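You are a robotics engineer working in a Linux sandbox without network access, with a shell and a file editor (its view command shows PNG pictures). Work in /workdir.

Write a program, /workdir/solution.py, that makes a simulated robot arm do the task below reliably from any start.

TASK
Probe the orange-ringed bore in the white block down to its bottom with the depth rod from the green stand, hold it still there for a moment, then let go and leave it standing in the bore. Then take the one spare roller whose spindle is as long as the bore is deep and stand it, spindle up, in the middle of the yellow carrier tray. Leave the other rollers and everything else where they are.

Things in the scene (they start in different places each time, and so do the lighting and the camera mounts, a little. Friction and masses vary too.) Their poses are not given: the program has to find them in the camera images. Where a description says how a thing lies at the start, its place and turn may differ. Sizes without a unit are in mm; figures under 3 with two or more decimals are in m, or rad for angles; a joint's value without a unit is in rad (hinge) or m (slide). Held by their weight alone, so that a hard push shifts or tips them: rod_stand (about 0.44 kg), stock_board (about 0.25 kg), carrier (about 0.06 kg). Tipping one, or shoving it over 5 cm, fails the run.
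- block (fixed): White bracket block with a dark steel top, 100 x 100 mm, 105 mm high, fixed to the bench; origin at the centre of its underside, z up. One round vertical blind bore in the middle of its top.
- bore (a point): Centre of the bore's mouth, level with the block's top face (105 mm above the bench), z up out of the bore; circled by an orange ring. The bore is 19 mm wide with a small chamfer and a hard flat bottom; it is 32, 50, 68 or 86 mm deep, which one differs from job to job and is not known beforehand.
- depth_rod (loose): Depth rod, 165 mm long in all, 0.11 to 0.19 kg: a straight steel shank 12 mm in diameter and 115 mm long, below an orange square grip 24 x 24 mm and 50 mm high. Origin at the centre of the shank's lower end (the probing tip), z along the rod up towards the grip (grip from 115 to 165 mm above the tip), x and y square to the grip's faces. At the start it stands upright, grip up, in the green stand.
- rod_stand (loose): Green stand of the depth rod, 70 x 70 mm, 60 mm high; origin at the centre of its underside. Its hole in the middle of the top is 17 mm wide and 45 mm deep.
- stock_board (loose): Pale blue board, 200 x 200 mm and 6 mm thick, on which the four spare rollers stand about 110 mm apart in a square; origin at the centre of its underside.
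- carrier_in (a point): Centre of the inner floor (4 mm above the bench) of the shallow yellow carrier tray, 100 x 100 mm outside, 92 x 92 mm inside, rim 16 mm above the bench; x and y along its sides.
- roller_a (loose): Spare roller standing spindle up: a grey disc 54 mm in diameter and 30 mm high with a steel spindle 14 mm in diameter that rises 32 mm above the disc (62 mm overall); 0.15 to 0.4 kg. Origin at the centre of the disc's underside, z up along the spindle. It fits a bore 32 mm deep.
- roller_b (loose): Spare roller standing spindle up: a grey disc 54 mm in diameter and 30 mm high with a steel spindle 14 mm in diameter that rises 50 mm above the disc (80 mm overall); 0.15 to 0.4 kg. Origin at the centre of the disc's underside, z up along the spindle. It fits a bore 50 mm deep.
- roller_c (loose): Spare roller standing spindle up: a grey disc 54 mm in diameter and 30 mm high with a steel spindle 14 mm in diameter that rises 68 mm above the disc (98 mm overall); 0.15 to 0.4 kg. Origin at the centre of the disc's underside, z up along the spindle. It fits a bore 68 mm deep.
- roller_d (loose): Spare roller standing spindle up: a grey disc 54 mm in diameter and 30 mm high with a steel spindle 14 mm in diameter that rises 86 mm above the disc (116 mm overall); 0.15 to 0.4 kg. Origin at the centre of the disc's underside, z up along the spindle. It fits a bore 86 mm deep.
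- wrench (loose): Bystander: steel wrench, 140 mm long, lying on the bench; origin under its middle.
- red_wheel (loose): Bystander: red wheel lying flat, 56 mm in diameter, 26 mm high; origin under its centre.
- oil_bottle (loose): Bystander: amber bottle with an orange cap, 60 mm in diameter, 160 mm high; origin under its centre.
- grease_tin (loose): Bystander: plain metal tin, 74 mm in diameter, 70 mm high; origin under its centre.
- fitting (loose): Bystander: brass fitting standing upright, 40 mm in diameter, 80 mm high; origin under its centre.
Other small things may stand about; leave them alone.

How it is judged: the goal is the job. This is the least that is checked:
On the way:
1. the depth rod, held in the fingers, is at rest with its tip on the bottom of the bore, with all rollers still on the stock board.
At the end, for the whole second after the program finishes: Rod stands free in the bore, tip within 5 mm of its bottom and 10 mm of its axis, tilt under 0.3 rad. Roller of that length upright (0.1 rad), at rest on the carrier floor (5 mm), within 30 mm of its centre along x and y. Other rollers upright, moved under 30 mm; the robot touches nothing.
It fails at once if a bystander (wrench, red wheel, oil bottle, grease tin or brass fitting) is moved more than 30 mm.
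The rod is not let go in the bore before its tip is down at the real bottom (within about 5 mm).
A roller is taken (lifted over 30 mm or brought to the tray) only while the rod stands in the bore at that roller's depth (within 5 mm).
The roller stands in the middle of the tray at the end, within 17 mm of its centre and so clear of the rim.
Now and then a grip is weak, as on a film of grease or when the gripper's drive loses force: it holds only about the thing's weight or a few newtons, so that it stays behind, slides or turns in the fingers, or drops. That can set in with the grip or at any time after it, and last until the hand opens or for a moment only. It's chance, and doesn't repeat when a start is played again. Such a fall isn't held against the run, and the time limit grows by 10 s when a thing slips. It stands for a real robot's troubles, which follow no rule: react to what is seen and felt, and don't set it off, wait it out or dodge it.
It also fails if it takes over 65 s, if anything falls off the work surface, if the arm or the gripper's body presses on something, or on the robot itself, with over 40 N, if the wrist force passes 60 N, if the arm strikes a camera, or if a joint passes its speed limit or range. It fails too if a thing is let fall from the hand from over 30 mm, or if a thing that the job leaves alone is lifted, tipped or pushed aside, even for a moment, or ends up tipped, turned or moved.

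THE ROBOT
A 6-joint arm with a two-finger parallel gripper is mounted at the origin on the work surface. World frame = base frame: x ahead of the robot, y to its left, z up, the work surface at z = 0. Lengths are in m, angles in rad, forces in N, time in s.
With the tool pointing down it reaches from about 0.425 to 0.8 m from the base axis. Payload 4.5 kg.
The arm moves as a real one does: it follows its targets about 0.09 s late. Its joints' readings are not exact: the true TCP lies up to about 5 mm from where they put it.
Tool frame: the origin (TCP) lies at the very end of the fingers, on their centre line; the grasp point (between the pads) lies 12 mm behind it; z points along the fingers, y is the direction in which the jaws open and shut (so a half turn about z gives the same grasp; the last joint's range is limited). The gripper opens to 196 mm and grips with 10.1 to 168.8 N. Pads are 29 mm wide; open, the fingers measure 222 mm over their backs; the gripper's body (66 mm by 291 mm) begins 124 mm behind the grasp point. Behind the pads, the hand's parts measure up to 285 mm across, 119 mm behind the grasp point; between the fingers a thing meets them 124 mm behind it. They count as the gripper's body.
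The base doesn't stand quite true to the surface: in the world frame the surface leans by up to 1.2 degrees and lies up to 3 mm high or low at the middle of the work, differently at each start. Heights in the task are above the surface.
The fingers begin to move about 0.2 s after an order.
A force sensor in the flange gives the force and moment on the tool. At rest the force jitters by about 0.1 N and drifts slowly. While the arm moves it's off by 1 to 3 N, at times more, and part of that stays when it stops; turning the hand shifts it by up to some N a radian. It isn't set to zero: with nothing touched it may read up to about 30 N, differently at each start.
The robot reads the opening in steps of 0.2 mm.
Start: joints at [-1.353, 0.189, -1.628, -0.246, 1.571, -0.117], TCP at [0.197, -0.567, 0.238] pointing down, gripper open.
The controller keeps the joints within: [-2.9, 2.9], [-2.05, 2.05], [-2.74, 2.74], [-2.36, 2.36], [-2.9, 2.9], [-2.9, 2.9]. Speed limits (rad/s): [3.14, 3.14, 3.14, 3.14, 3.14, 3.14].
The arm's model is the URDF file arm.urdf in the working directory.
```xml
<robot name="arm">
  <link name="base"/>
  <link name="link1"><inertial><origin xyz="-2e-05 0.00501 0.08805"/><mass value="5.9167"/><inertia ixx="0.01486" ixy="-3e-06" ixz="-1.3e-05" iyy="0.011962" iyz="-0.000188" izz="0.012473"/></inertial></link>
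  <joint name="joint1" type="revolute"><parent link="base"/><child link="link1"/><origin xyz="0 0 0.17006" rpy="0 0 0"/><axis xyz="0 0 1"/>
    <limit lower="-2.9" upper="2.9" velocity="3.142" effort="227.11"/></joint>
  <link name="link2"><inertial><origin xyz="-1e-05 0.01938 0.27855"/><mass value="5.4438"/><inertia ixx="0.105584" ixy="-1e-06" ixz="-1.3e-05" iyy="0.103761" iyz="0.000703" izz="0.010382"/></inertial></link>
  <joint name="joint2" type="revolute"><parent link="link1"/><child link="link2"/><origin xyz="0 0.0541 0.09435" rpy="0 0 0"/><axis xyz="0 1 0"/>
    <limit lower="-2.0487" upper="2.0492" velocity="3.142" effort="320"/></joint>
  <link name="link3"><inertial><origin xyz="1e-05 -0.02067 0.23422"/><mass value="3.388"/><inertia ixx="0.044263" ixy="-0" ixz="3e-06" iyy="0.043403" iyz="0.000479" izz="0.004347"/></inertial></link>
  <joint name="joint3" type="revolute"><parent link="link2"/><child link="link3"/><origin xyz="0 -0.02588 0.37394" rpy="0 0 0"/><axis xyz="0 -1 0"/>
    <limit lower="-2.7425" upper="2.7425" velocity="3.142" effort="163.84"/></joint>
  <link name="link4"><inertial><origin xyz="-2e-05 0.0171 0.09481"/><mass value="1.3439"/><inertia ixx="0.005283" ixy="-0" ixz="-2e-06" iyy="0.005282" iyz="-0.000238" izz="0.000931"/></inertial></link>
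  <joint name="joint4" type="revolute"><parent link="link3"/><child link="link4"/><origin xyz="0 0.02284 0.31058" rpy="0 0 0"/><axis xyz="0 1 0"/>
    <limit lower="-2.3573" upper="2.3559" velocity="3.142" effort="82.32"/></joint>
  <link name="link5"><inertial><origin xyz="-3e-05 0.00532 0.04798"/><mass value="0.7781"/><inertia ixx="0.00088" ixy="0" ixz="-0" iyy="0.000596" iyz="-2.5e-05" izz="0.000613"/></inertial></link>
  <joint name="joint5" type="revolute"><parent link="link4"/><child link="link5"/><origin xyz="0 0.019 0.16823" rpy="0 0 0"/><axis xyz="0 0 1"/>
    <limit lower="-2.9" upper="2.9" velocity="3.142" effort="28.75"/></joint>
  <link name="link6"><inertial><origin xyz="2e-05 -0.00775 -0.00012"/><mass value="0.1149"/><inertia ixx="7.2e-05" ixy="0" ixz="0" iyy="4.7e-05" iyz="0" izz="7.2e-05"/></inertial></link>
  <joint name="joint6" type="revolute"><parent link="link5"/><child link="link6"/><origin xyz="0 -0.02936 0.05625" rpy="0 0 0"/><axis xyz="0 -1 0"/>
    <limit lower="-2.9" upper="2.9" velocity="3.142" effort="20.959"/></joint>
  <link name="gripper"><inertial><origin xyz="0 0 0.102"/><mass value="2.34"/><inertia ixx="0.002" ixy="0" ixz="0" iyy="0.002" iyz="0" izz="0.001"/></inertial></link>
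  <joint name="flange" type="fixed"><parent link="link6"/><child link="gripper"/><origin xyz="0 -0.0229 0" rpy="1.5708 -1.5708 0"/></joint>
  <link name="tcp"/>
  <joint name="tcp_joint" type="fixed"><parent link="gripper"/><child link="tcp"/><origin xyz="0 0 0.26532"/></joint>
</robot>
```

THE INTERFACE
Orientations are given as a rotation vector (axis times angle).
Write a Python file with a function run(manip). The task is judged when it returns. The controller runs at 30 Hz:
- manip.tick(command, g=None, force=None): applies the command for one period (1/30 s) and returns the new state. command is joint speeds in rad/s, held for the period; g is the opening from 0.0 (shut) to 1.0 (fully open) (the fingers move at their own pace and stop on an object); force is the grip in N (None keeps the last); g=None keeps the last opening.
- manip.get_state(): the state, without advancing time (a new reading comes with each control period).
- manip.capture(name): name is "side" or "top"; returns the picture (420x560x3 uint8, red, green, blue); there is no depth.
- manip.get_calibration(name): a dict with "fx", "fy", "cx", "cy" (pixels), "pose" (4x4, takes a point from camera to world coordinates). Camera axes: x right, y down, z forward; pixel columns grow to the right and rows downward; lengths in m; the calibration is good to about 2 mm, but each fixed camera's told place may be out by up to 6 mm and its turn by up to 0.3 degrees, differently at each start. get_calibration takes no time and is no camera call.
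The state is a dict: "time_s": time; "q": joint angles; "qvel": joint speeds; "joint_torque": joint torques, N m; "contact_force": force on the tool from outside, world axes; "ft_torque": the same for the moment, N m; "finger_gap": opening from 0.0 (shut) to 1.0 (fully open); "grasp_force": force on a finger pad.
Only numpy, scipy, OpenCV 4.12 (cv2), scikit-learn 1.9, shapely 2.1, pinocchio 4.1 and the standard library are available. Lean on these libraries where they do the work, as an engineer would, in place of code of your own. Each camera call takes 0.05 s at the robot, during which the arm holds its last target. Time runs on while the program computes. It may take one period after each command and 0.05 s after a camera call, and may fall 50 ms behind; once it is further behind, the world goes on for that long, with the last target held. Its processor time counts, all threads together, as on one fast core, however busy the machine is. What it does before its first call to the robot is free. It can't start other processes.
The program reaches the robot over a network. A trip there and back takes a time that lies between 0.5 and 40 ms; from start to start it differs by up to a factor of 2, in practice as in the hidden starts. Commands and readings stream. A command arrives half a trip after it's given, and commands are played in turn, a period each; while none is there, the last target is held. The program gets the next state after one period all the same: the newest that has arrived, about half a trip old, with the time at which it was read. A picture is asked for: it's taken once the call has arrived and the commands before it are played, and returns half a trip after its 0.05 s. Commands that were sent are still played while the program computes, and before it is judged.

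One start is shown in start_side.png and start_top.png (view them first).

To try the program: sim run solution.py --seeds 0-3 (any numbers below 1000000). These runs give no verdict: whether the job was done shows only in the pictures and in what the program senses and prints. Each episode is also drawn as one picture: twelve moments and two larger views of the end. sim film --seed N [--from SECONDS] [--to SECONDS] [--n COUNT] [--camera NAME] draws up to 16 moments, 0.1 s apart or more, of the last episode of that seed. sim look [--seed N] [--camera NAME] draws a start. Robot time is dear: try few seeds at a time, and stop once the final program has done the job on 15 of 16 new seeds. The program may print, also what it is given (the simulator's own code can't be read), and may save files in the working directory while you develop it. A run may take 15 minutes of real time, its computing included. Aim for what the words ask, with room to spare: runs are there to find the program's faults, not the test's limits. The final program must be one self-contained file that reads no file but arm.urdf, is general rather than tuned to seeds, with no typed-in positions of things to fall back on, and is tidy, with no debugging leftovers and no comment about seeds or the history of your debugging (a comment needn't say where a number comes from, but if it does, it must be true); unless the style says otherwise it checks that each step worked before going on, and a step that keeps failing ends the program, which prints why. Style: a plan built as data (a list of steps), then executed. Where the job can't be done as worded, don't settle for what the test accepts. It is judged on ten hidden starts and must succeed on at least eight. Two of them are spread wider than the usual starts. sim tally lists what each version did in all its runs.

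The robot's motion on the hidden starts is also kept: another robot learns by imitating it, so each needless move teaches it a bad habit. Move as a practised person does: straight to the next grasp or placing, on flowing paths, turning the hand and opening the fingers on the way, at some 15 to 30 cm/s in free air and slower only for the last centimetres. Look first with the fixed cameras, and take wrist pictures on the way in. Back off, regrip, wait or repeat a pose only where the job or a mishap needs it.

View /workdir/start_side.png

View /workdir/start_top.png

```bash
cd /workdir; ls -la; sim --help; cat arm.urdf | head -5; nproc; python -V
```

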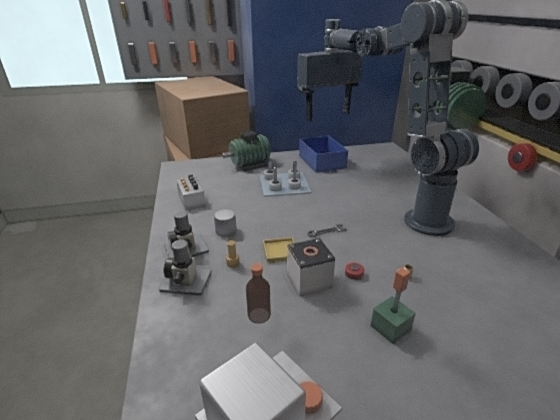

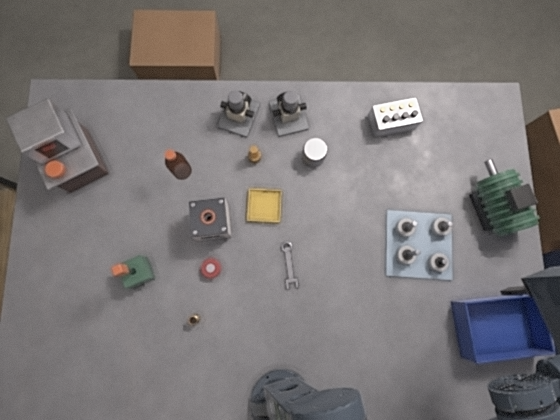

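```text
total 632
drwxr-xr-x  3 agent agent   4096 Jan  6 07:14 .
drwxr-xr-x 23 root  root    4096 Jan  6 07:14 ..
-rw-r--r--  1 agent agent   3059 Jan  1  1970 arm.urdf
drwxr-xr-x  2 agent agent   4096 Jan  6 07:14 pics
-rw-r--r--  1 agent agent 313426 Jan  1  1970 start_side.png
-rw-r--r--  1 agent agent 311967 Jan  1  1970 start_top.png
usage: sim [-h] {run,look,film,tally} ...

positional arguments:
  {run,look,film,tally}

options:
  -h, --help            show this help message and exit
<robot name="arm">
  <link name="base"/>
  <link name="link1"><inertial><origin xyz="-2e-05 0.00501 0.08805"/><mass value="5.9167"/><inertia ixx="0.01486" ixy="-3e-06" ixz="-1.3e-05" iyy="0.011962" iyz="-0.000188" izz="0.012473"/></inertial></link>
  <joint name="joint1" type="revolute"><parent link="base"/><child link="link1"/><origin xyz="0 0 0.17006" rpy="0 0 0"/><axis xyz="0 0 1"/>
    <limit lower="-2.9" upper="2.9" velocity="3.142" effort="227.11"/></joint>
4
Python 3.13.15
```

```bash
cd /workdir; for c in run look film tally; do sim $c --help; done; ls pics; sim tally
```

```text
usage: sim run [-h] [--seeds SEEDS] [--film] program

positional arguments:
  program

options:
  -h, --help     show this help message and exit
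  --seeds SEEDS
  --film
usage: sim look [-h] [--seed SEED] [--camera CAMERA]

options:
  -h, --help       show this help message and exit
  --seed SEED
  --camera CAMERA
usage: sim film [-h] [--seed SEED] [--from START] [--to STOP] [--n N]
                [--camera CAMERA]

options:
  -h, --help       show this help message and exit
  --seed SEED
  --from START
  --to STOP
  --n N
  --camera CAMERA
usage: sim tally [-h] [program]

positional arguments:
  program

options:
  -h, --help  show this help message and exit
no runs yet
```

```bash
cd /workdir; mkdir -p data; cat > grab.py <<'E'
import numpy as np, pickle, time, os
def run(manip):
    d={'state':manip.get_state()}
    for n in ('top','side'):
        d[n]=[manip.capture(n) for _ in range(3)]
        d[n+'_cal']=manip.get_calibration(n)
    d['states']=[manip.tick(np.zeros(6)) for _ in range(5)]
    k=len(os.listdir('/workdir/data'))
    pickle.dump(d,open('/workdir/data/g_%d.pkl'%time.time_ns(),'wb'))
    np.set_printoptions(precision=4,suppress=True)
    print(d['state'],d['top_cal'],d['side_cal'],[s['time_s'] for s in d['states']])
E
time sim run grab.py --seeds 0-1; ls data pics; time sim look --seed 2
```

```text
seed 0: ran (1.77 s)
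  peaks (forces smoothed over 0.04 s; joint_speed as a share of its limit): {'wrist_N': 0.03, 'joint_speed': 0.0}
  printed:
    {'time_s': 0.0, 'q': array([-1.353 ,  0.1893, -1.6288, -0.2456,  1.5708, -0.117 ]), 'qvel': array([ 0.0008, -0.0003, -0.0012, -0.0003, -0.001 ,  0.    ]), 'joint_torque': array([ -0.1362, -36.8379,  29.3759,  -8.265 ,  -0.0026,   0.0043]), 'contact_force': array([  7.0929,  13.1723, -22.0343]), 'ft_torque': array([ 0.4411, -0.0287,  0.1258]), 'grasp_force': 0.0, 'finger_gap': 1.0001272264631043} {'fx': 399.4092423310387, 'fy': 399.4092423310387, 'cx': 282.29416588575367, 'cy': 206.2337521342935, 'pose': array([[-0.0249, -0.9763,  0.2151,  0.312 ],
           [-0.9996,  0.0272,  0.0077, -0.0128],
           [-0.0133, -0.2148, -0.9766,  1.2063],
           [ 0.    ,  0.    ,  0.    ,  1.    ]])} {'fx': 360.0587861851649, 'fy': 360.0587861851649, 'cx': 281.6449680803444, 'cy': 215.8483910191265, 'pose': array([[-0.9803,  0.0879, -0.177 ,  0.7622],
           [ 0.1965,  0.5281, -0.8261,  0.9423],
           [ 0.0208, -0.8446, -0.535 ,  0.7007],
           [ 0.    ,  0.    ,  0.    ,  1.    ]])} [0.3417, 0.375, 0.4083, 0.4417, 0.475]
seed 1: ran (1.77 s)
  peaks (forces smoothed over 0.04 s; joint_speed as a share of its limit): {'wrist_N': 0.04, 'joint_speed': 0.0}
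  printed:
    {'time_s': 0.0, 'q': array([-1.353 ,  0.1889, -1.6288, -0.2456,  1.5708, -0.117 ]), 'qvel': array([-0.0002, -0.0005, -0.0004,  0.0003,  0.001 ,  0.0009]), 'joint_torque': array([  0.6234, -42.6659,  29.3142,  -8.2375,   0.0711,   0.0099]), 'contact_force': array([  1.8344, -12.8857,  -5.6907]), 'ft_torque': array([0.0391, 0.001 , 0.0244]), 'grasp_force': 0.0, 'finger_gap': 1.0001272264631043} {'fx': 399.4092423310387, 'fy': 399.4092423310387, 'cx': 282.29416588575367, 'cy': 206.2337521342935, 'pose': array([[-0.0395, -0.9776,  0.2069,  0.3144],
           [-0.9992,  0.0403, -0.0004,  0.0126],
           [-0.0079, -0.2067, -0.9784,  1.2287],
           [ 0.    ,  0.    ,  0.    ,  1.    ]])} {'fx': 360.0587861851649, 'fy': 360.0587861851649, 'cx': 281.6449680803444, 'cy': 215.8483910191265, 'pose': array([[-0.9748,  0.1203, -0.1878,  0.7731],
           [ 0.2231,  0.5152, -0.8276,  0.9652],
           [-0.0028, -0.8486, -0.529 ,  0.6973],
           [ 0.    ,  0.    ,  0.    ,  1.    ]])} [0.3417, 0.375, 0.4083, 0.4417, 0.475]
seed 0 drawn, picture: /workdir/pics/film_2_0.png
seed 1 drawn, picture: /workdir/pics/film_2_1.png
2 run
data:
g_1799219673018709553.pkl
g_1799219673050892695.pkl

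pics:
film_2_0.png
film_2_1.png
picture: /workdir/pics/look_1.png

real	0m4.955s
user	0m0.022s
sys	0m0.009s

real	0m2.090s
user	0m0.029s
sys	0m0.004s
```

```bash
cd /workdir; sed -i 's/^    print.*//' grab.py; sim run grab.py --seeds 2-13 | grep -c ran; cat > load.py <<'E'
import pickle,glob,numpy as np,cv2
D=[pickle.load(open(f,'rb')) for f in sorted(glob.glob('/workdir/data/g_*.pkl'))]
def save(n,im): cv2.imwrite(n,im[...,::-1] if im.ndim==3 else im)
E
python -c "
from load import *
print(len(D))
for n in ('top','side'):
  ims=[d[n][0] for d in D]
  save('/tmp/%s.png'%n,np.vstack([np.hstack(ims[i:i+3]) for i in range(0,12,3)]))
for d in D: print(d['top_cal']['pose'][:3,3].round(3),d['side_cal']['pose'][:3,3].round(3), np.std(d['top'][0].astype(float)-d['top'][1]))
"
```

View /tmp/top.png

View /tmp/side.png

View /workdir/pics/film_2_0.png

```text
12
14
[0.314 0.013 1.229] [0.773 0.965 0.697] 2.9851781661046655
[ 0.312 -0.013  1.206] [0.762 0.942 0.701] 3.0626882536869293
[0.301 0.011 1.229] [0.755 0.958 0.737] 3.146939633917772
[0.294 0.004 1.224] [0.728 0.97  0.695] 3.0930841316457394
[0.305 0.002 1.215] [0.745 0.949 0.723] 3.166733038088645
[0.31  0.002 1.234] [0.786 0.94  0.714] 3.0537104807863225
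[ 0.349 -0.007  1.224] [0.772 0.948 0.704] 3.1651088056901786
[0.335 0.022 1.222] [0.782 0.953 0.723] 3.2433553384315137
[ 0.28  -0.018  1.207] [0.737 0.934 0.726] 3.0491441439330185
[0.321 0.019 1.232] [0.785 0.972 0.7  ] 3.055469243497676
[ 0.348 -0.008  1.239] [0.789 0.963 0.732] 3.209414358378647
[0.292 0.011 1.231] [0.763 0.953 0.723] 3.0879414351391614
[0.298 0.029 1.216] [0.736 0.976 0.715] 3.088571221387857
[0.343 0.002 1.234] [0.757 0.953 0.721] 3.1183418360116817
```

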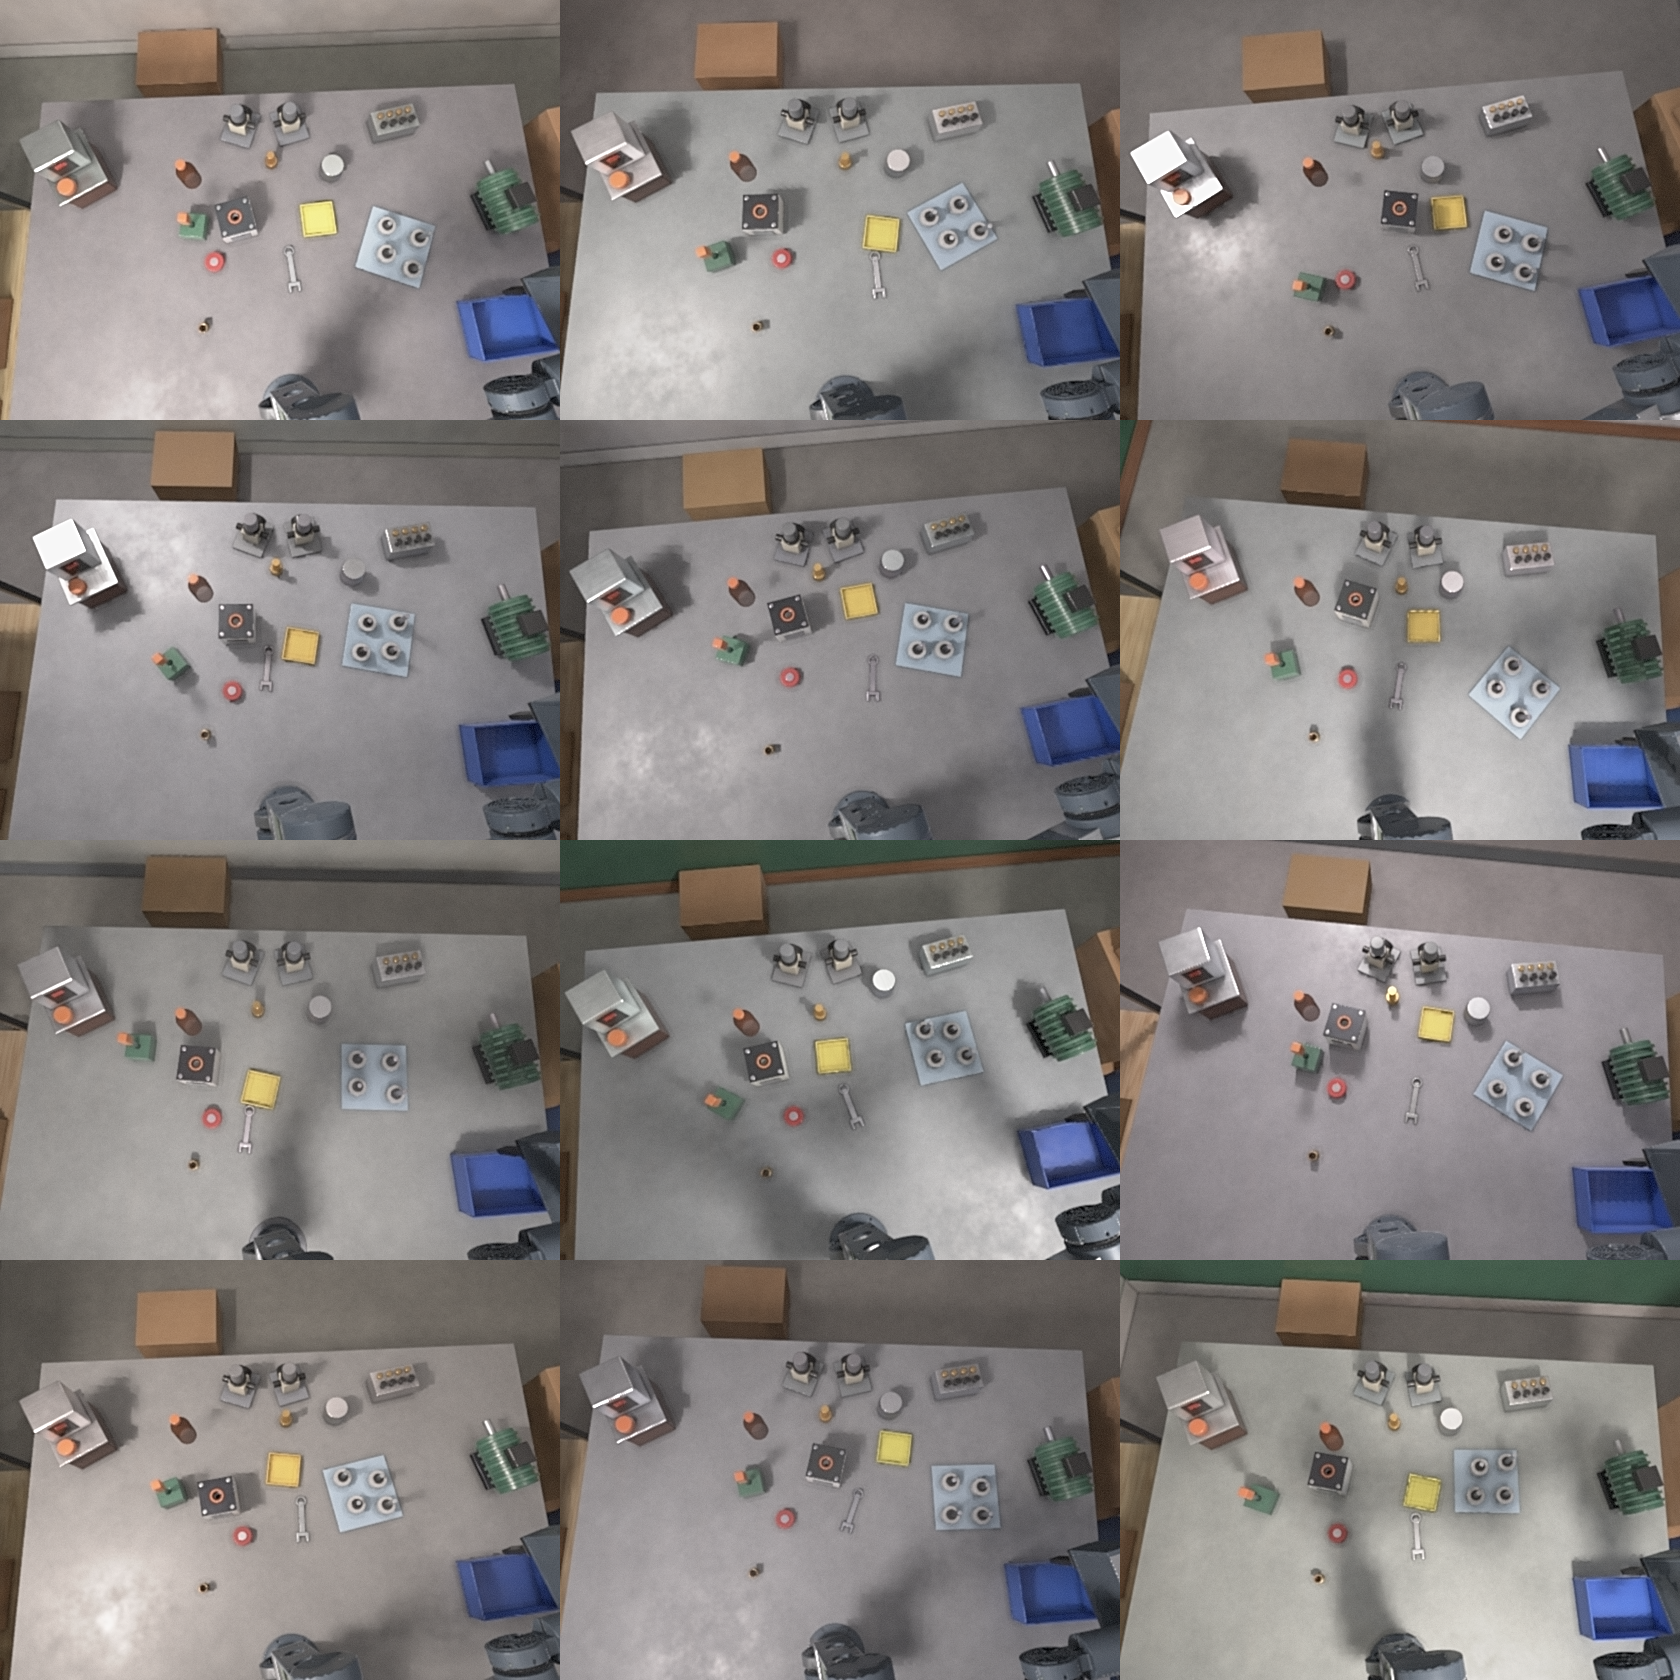

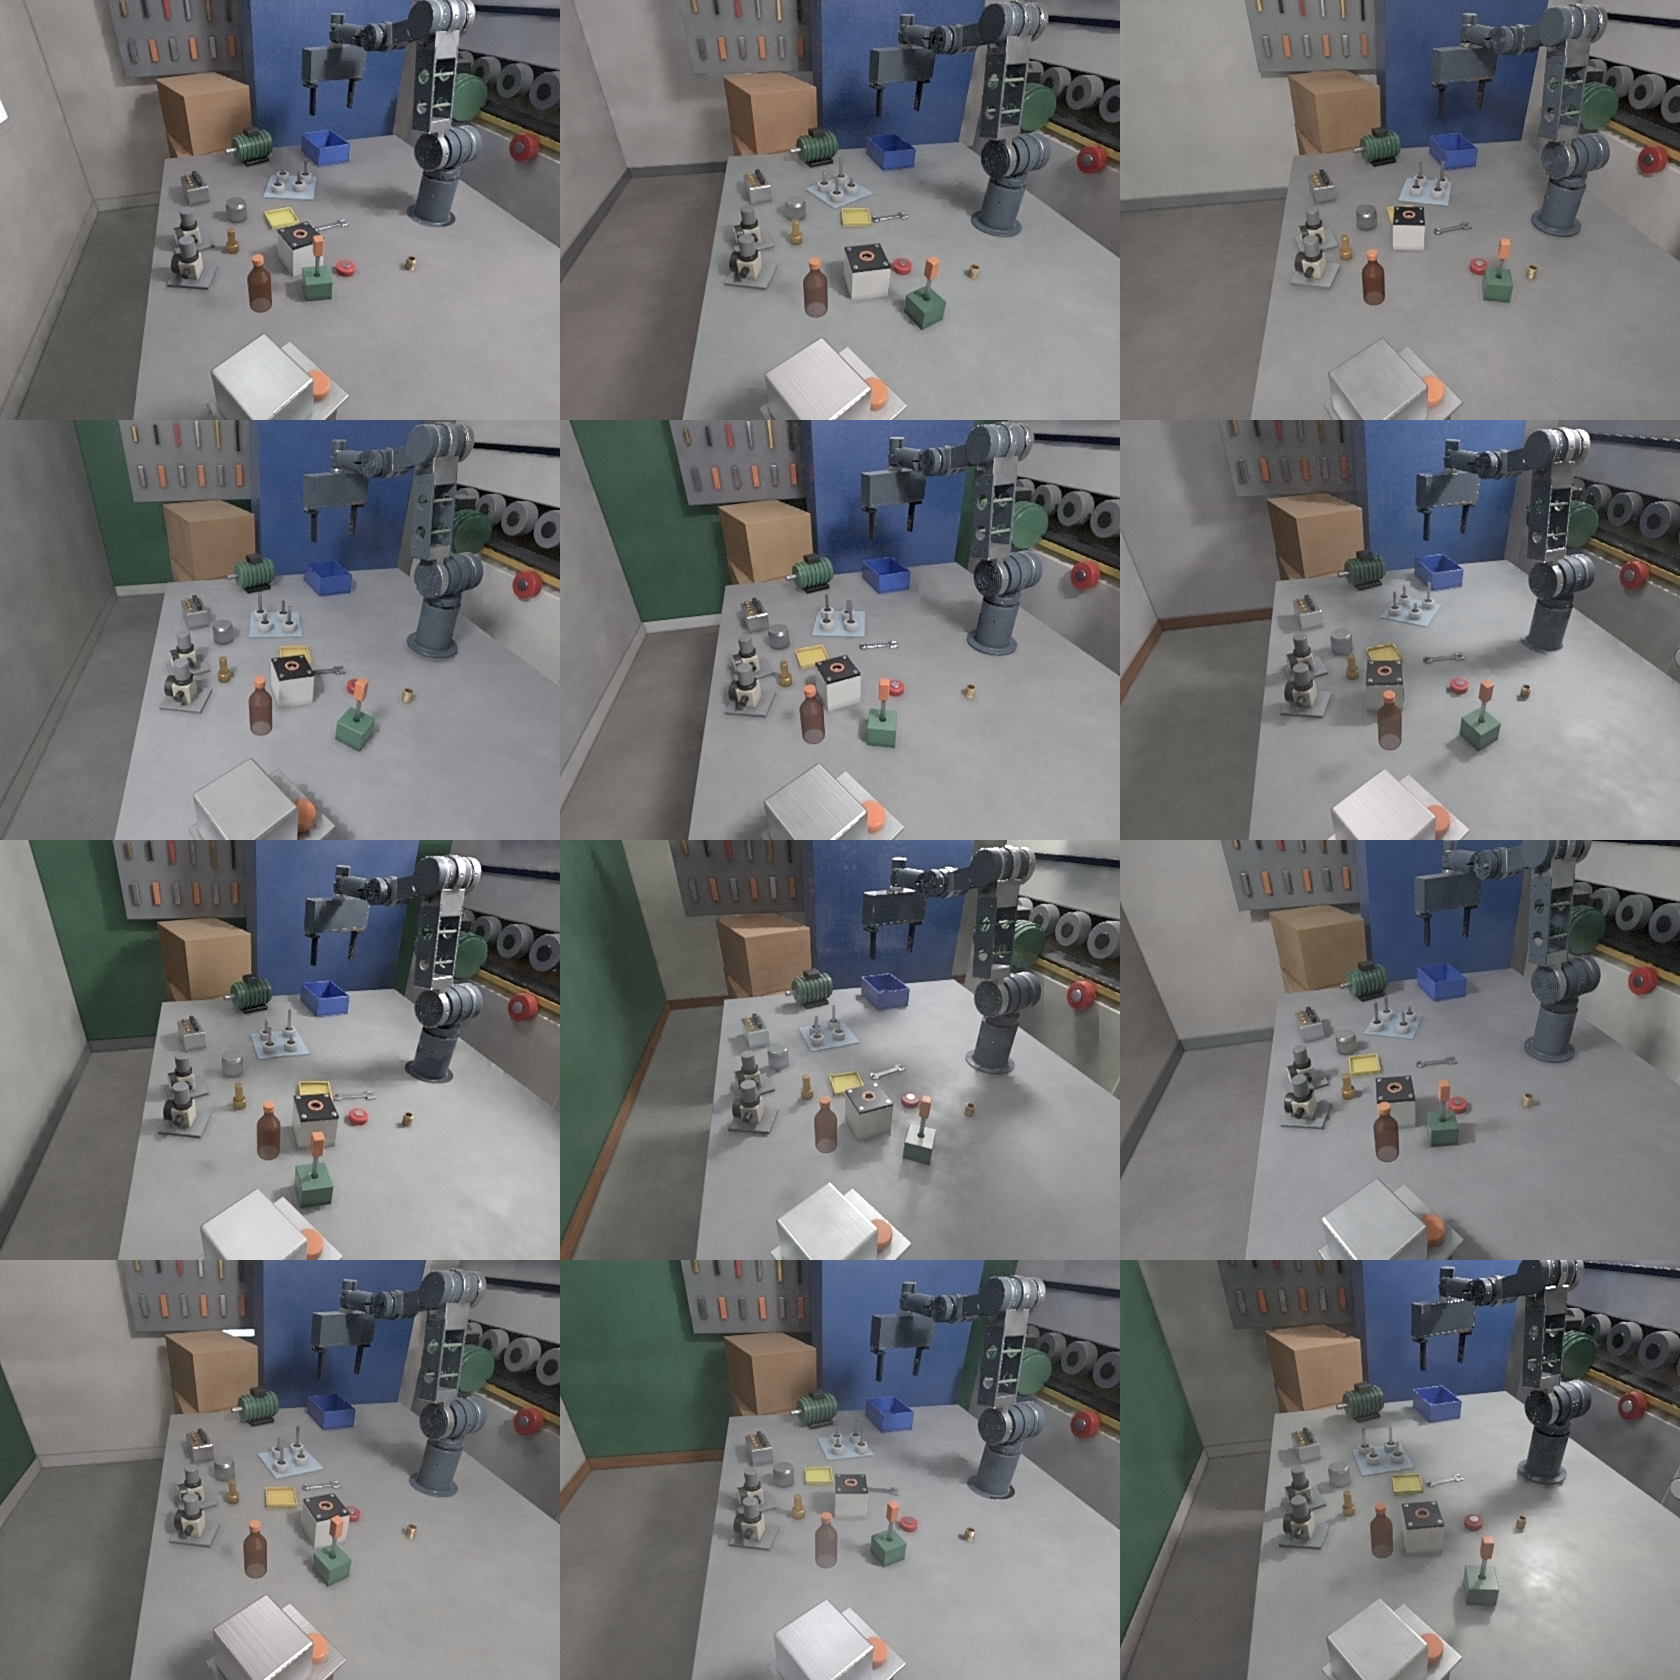

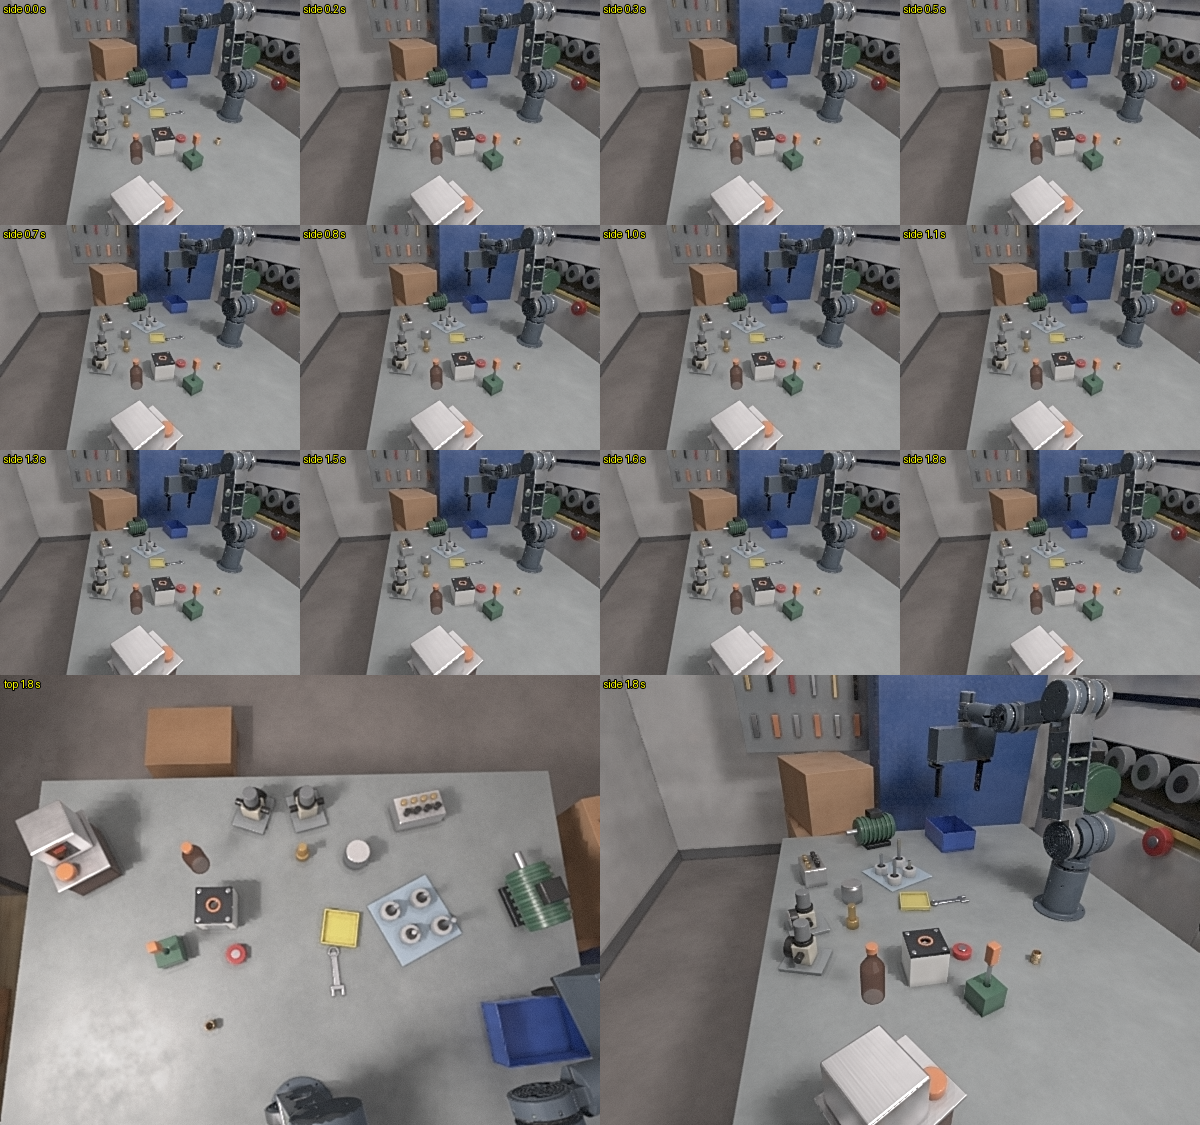

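```bash
cd /workdir; cat >> load.py <<'E'
def proj(c,P):
    T=c['pose'];p=(np.asarray(P)-T[:3,3])@T[:3,:3]
    return np.stack([c['fx']*p[...,0]/p[...,2]+c['cx'],c['fy']*p[...,1]/p[...,2]+c['cy']],-1)
def back(c,uv,z):
    T=c['pose'];d=T[:3,:3]@[(uv[0]-c['cx'])/c['fx'],(uv[1]-c['cy'])/c['fy'],1]
    return T[:3,3]+d*(z-T[2,3])/d[2]
def crop(im,uv,r,s):
    M=np.array([[s,0,s*(r-uv[0])],[0,s,s*(r-uv[1])]],float)
    return cv2.warpAffine(im,M,(2*r*s,2*r*s),flags=cv2.INTER_CUBIC)
E
python -c "
from load import *
T=[];S=[]
for d in D[:12]:
  im=np.mean(d['top'],0).astype(np.uint8);sd=np.mean(d['side'],0).astype(np.uint8)
  h=cv2.cvtColor(im,cv2.COLOR_RGB2HSV)
  m=cv2.inRange(h,(92,30,100),(112,110,255)); m[300:]=0
  n,l,st,c=cv2.connectedComponentsWithStats(m);k=1+np.argmax(st[1:,4])
  P=back(d['top_cal'],c[k],0);print(P)
  T.append(crop(im,c[k],45,5));S.append(crop(sd,proj(d['side_cal'],P+[0,0,.04]),32,7))
save('/tmp/a.png',np.vstack([np.hstack(T[i:i+4]) for i in range(0,12,4)]))
save('/tmp/b.png',np.vstack([np.hstack(S[i:i+4]) for i in range(0,12,4)]))
"
```

View /tmp/a.png

View /tmp/b.png

```text
[ 0.29006625 -0.76368596  0.        ]
[ 0.31990564 -0.79218517  0.        ]
[ 0.43141826 -0.30383542  0.        ]
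[ 0.53175387 -0.26622996  0.        ]
[ 0.485183   -0.26537554  0.        ]
[ 0.3793382  -0.35747879  0.        ]
Traceback (most recent call last):
  File "<string>", line 8, in <module>
    n,l,st,c=cv2.connectedComponentsWithStats(m);k=1+np.argmax(st[1:,4])
                                                     ~~~~~~~~~^^^^^^^^^^
ValueError: attempt to get argmax of an empty sequence
```

```text
The path /tmp/a.png does not exist. Please provide a valid path.
```

```text
The path /tmp/b.png does not exist. Please provide a valid path.
```

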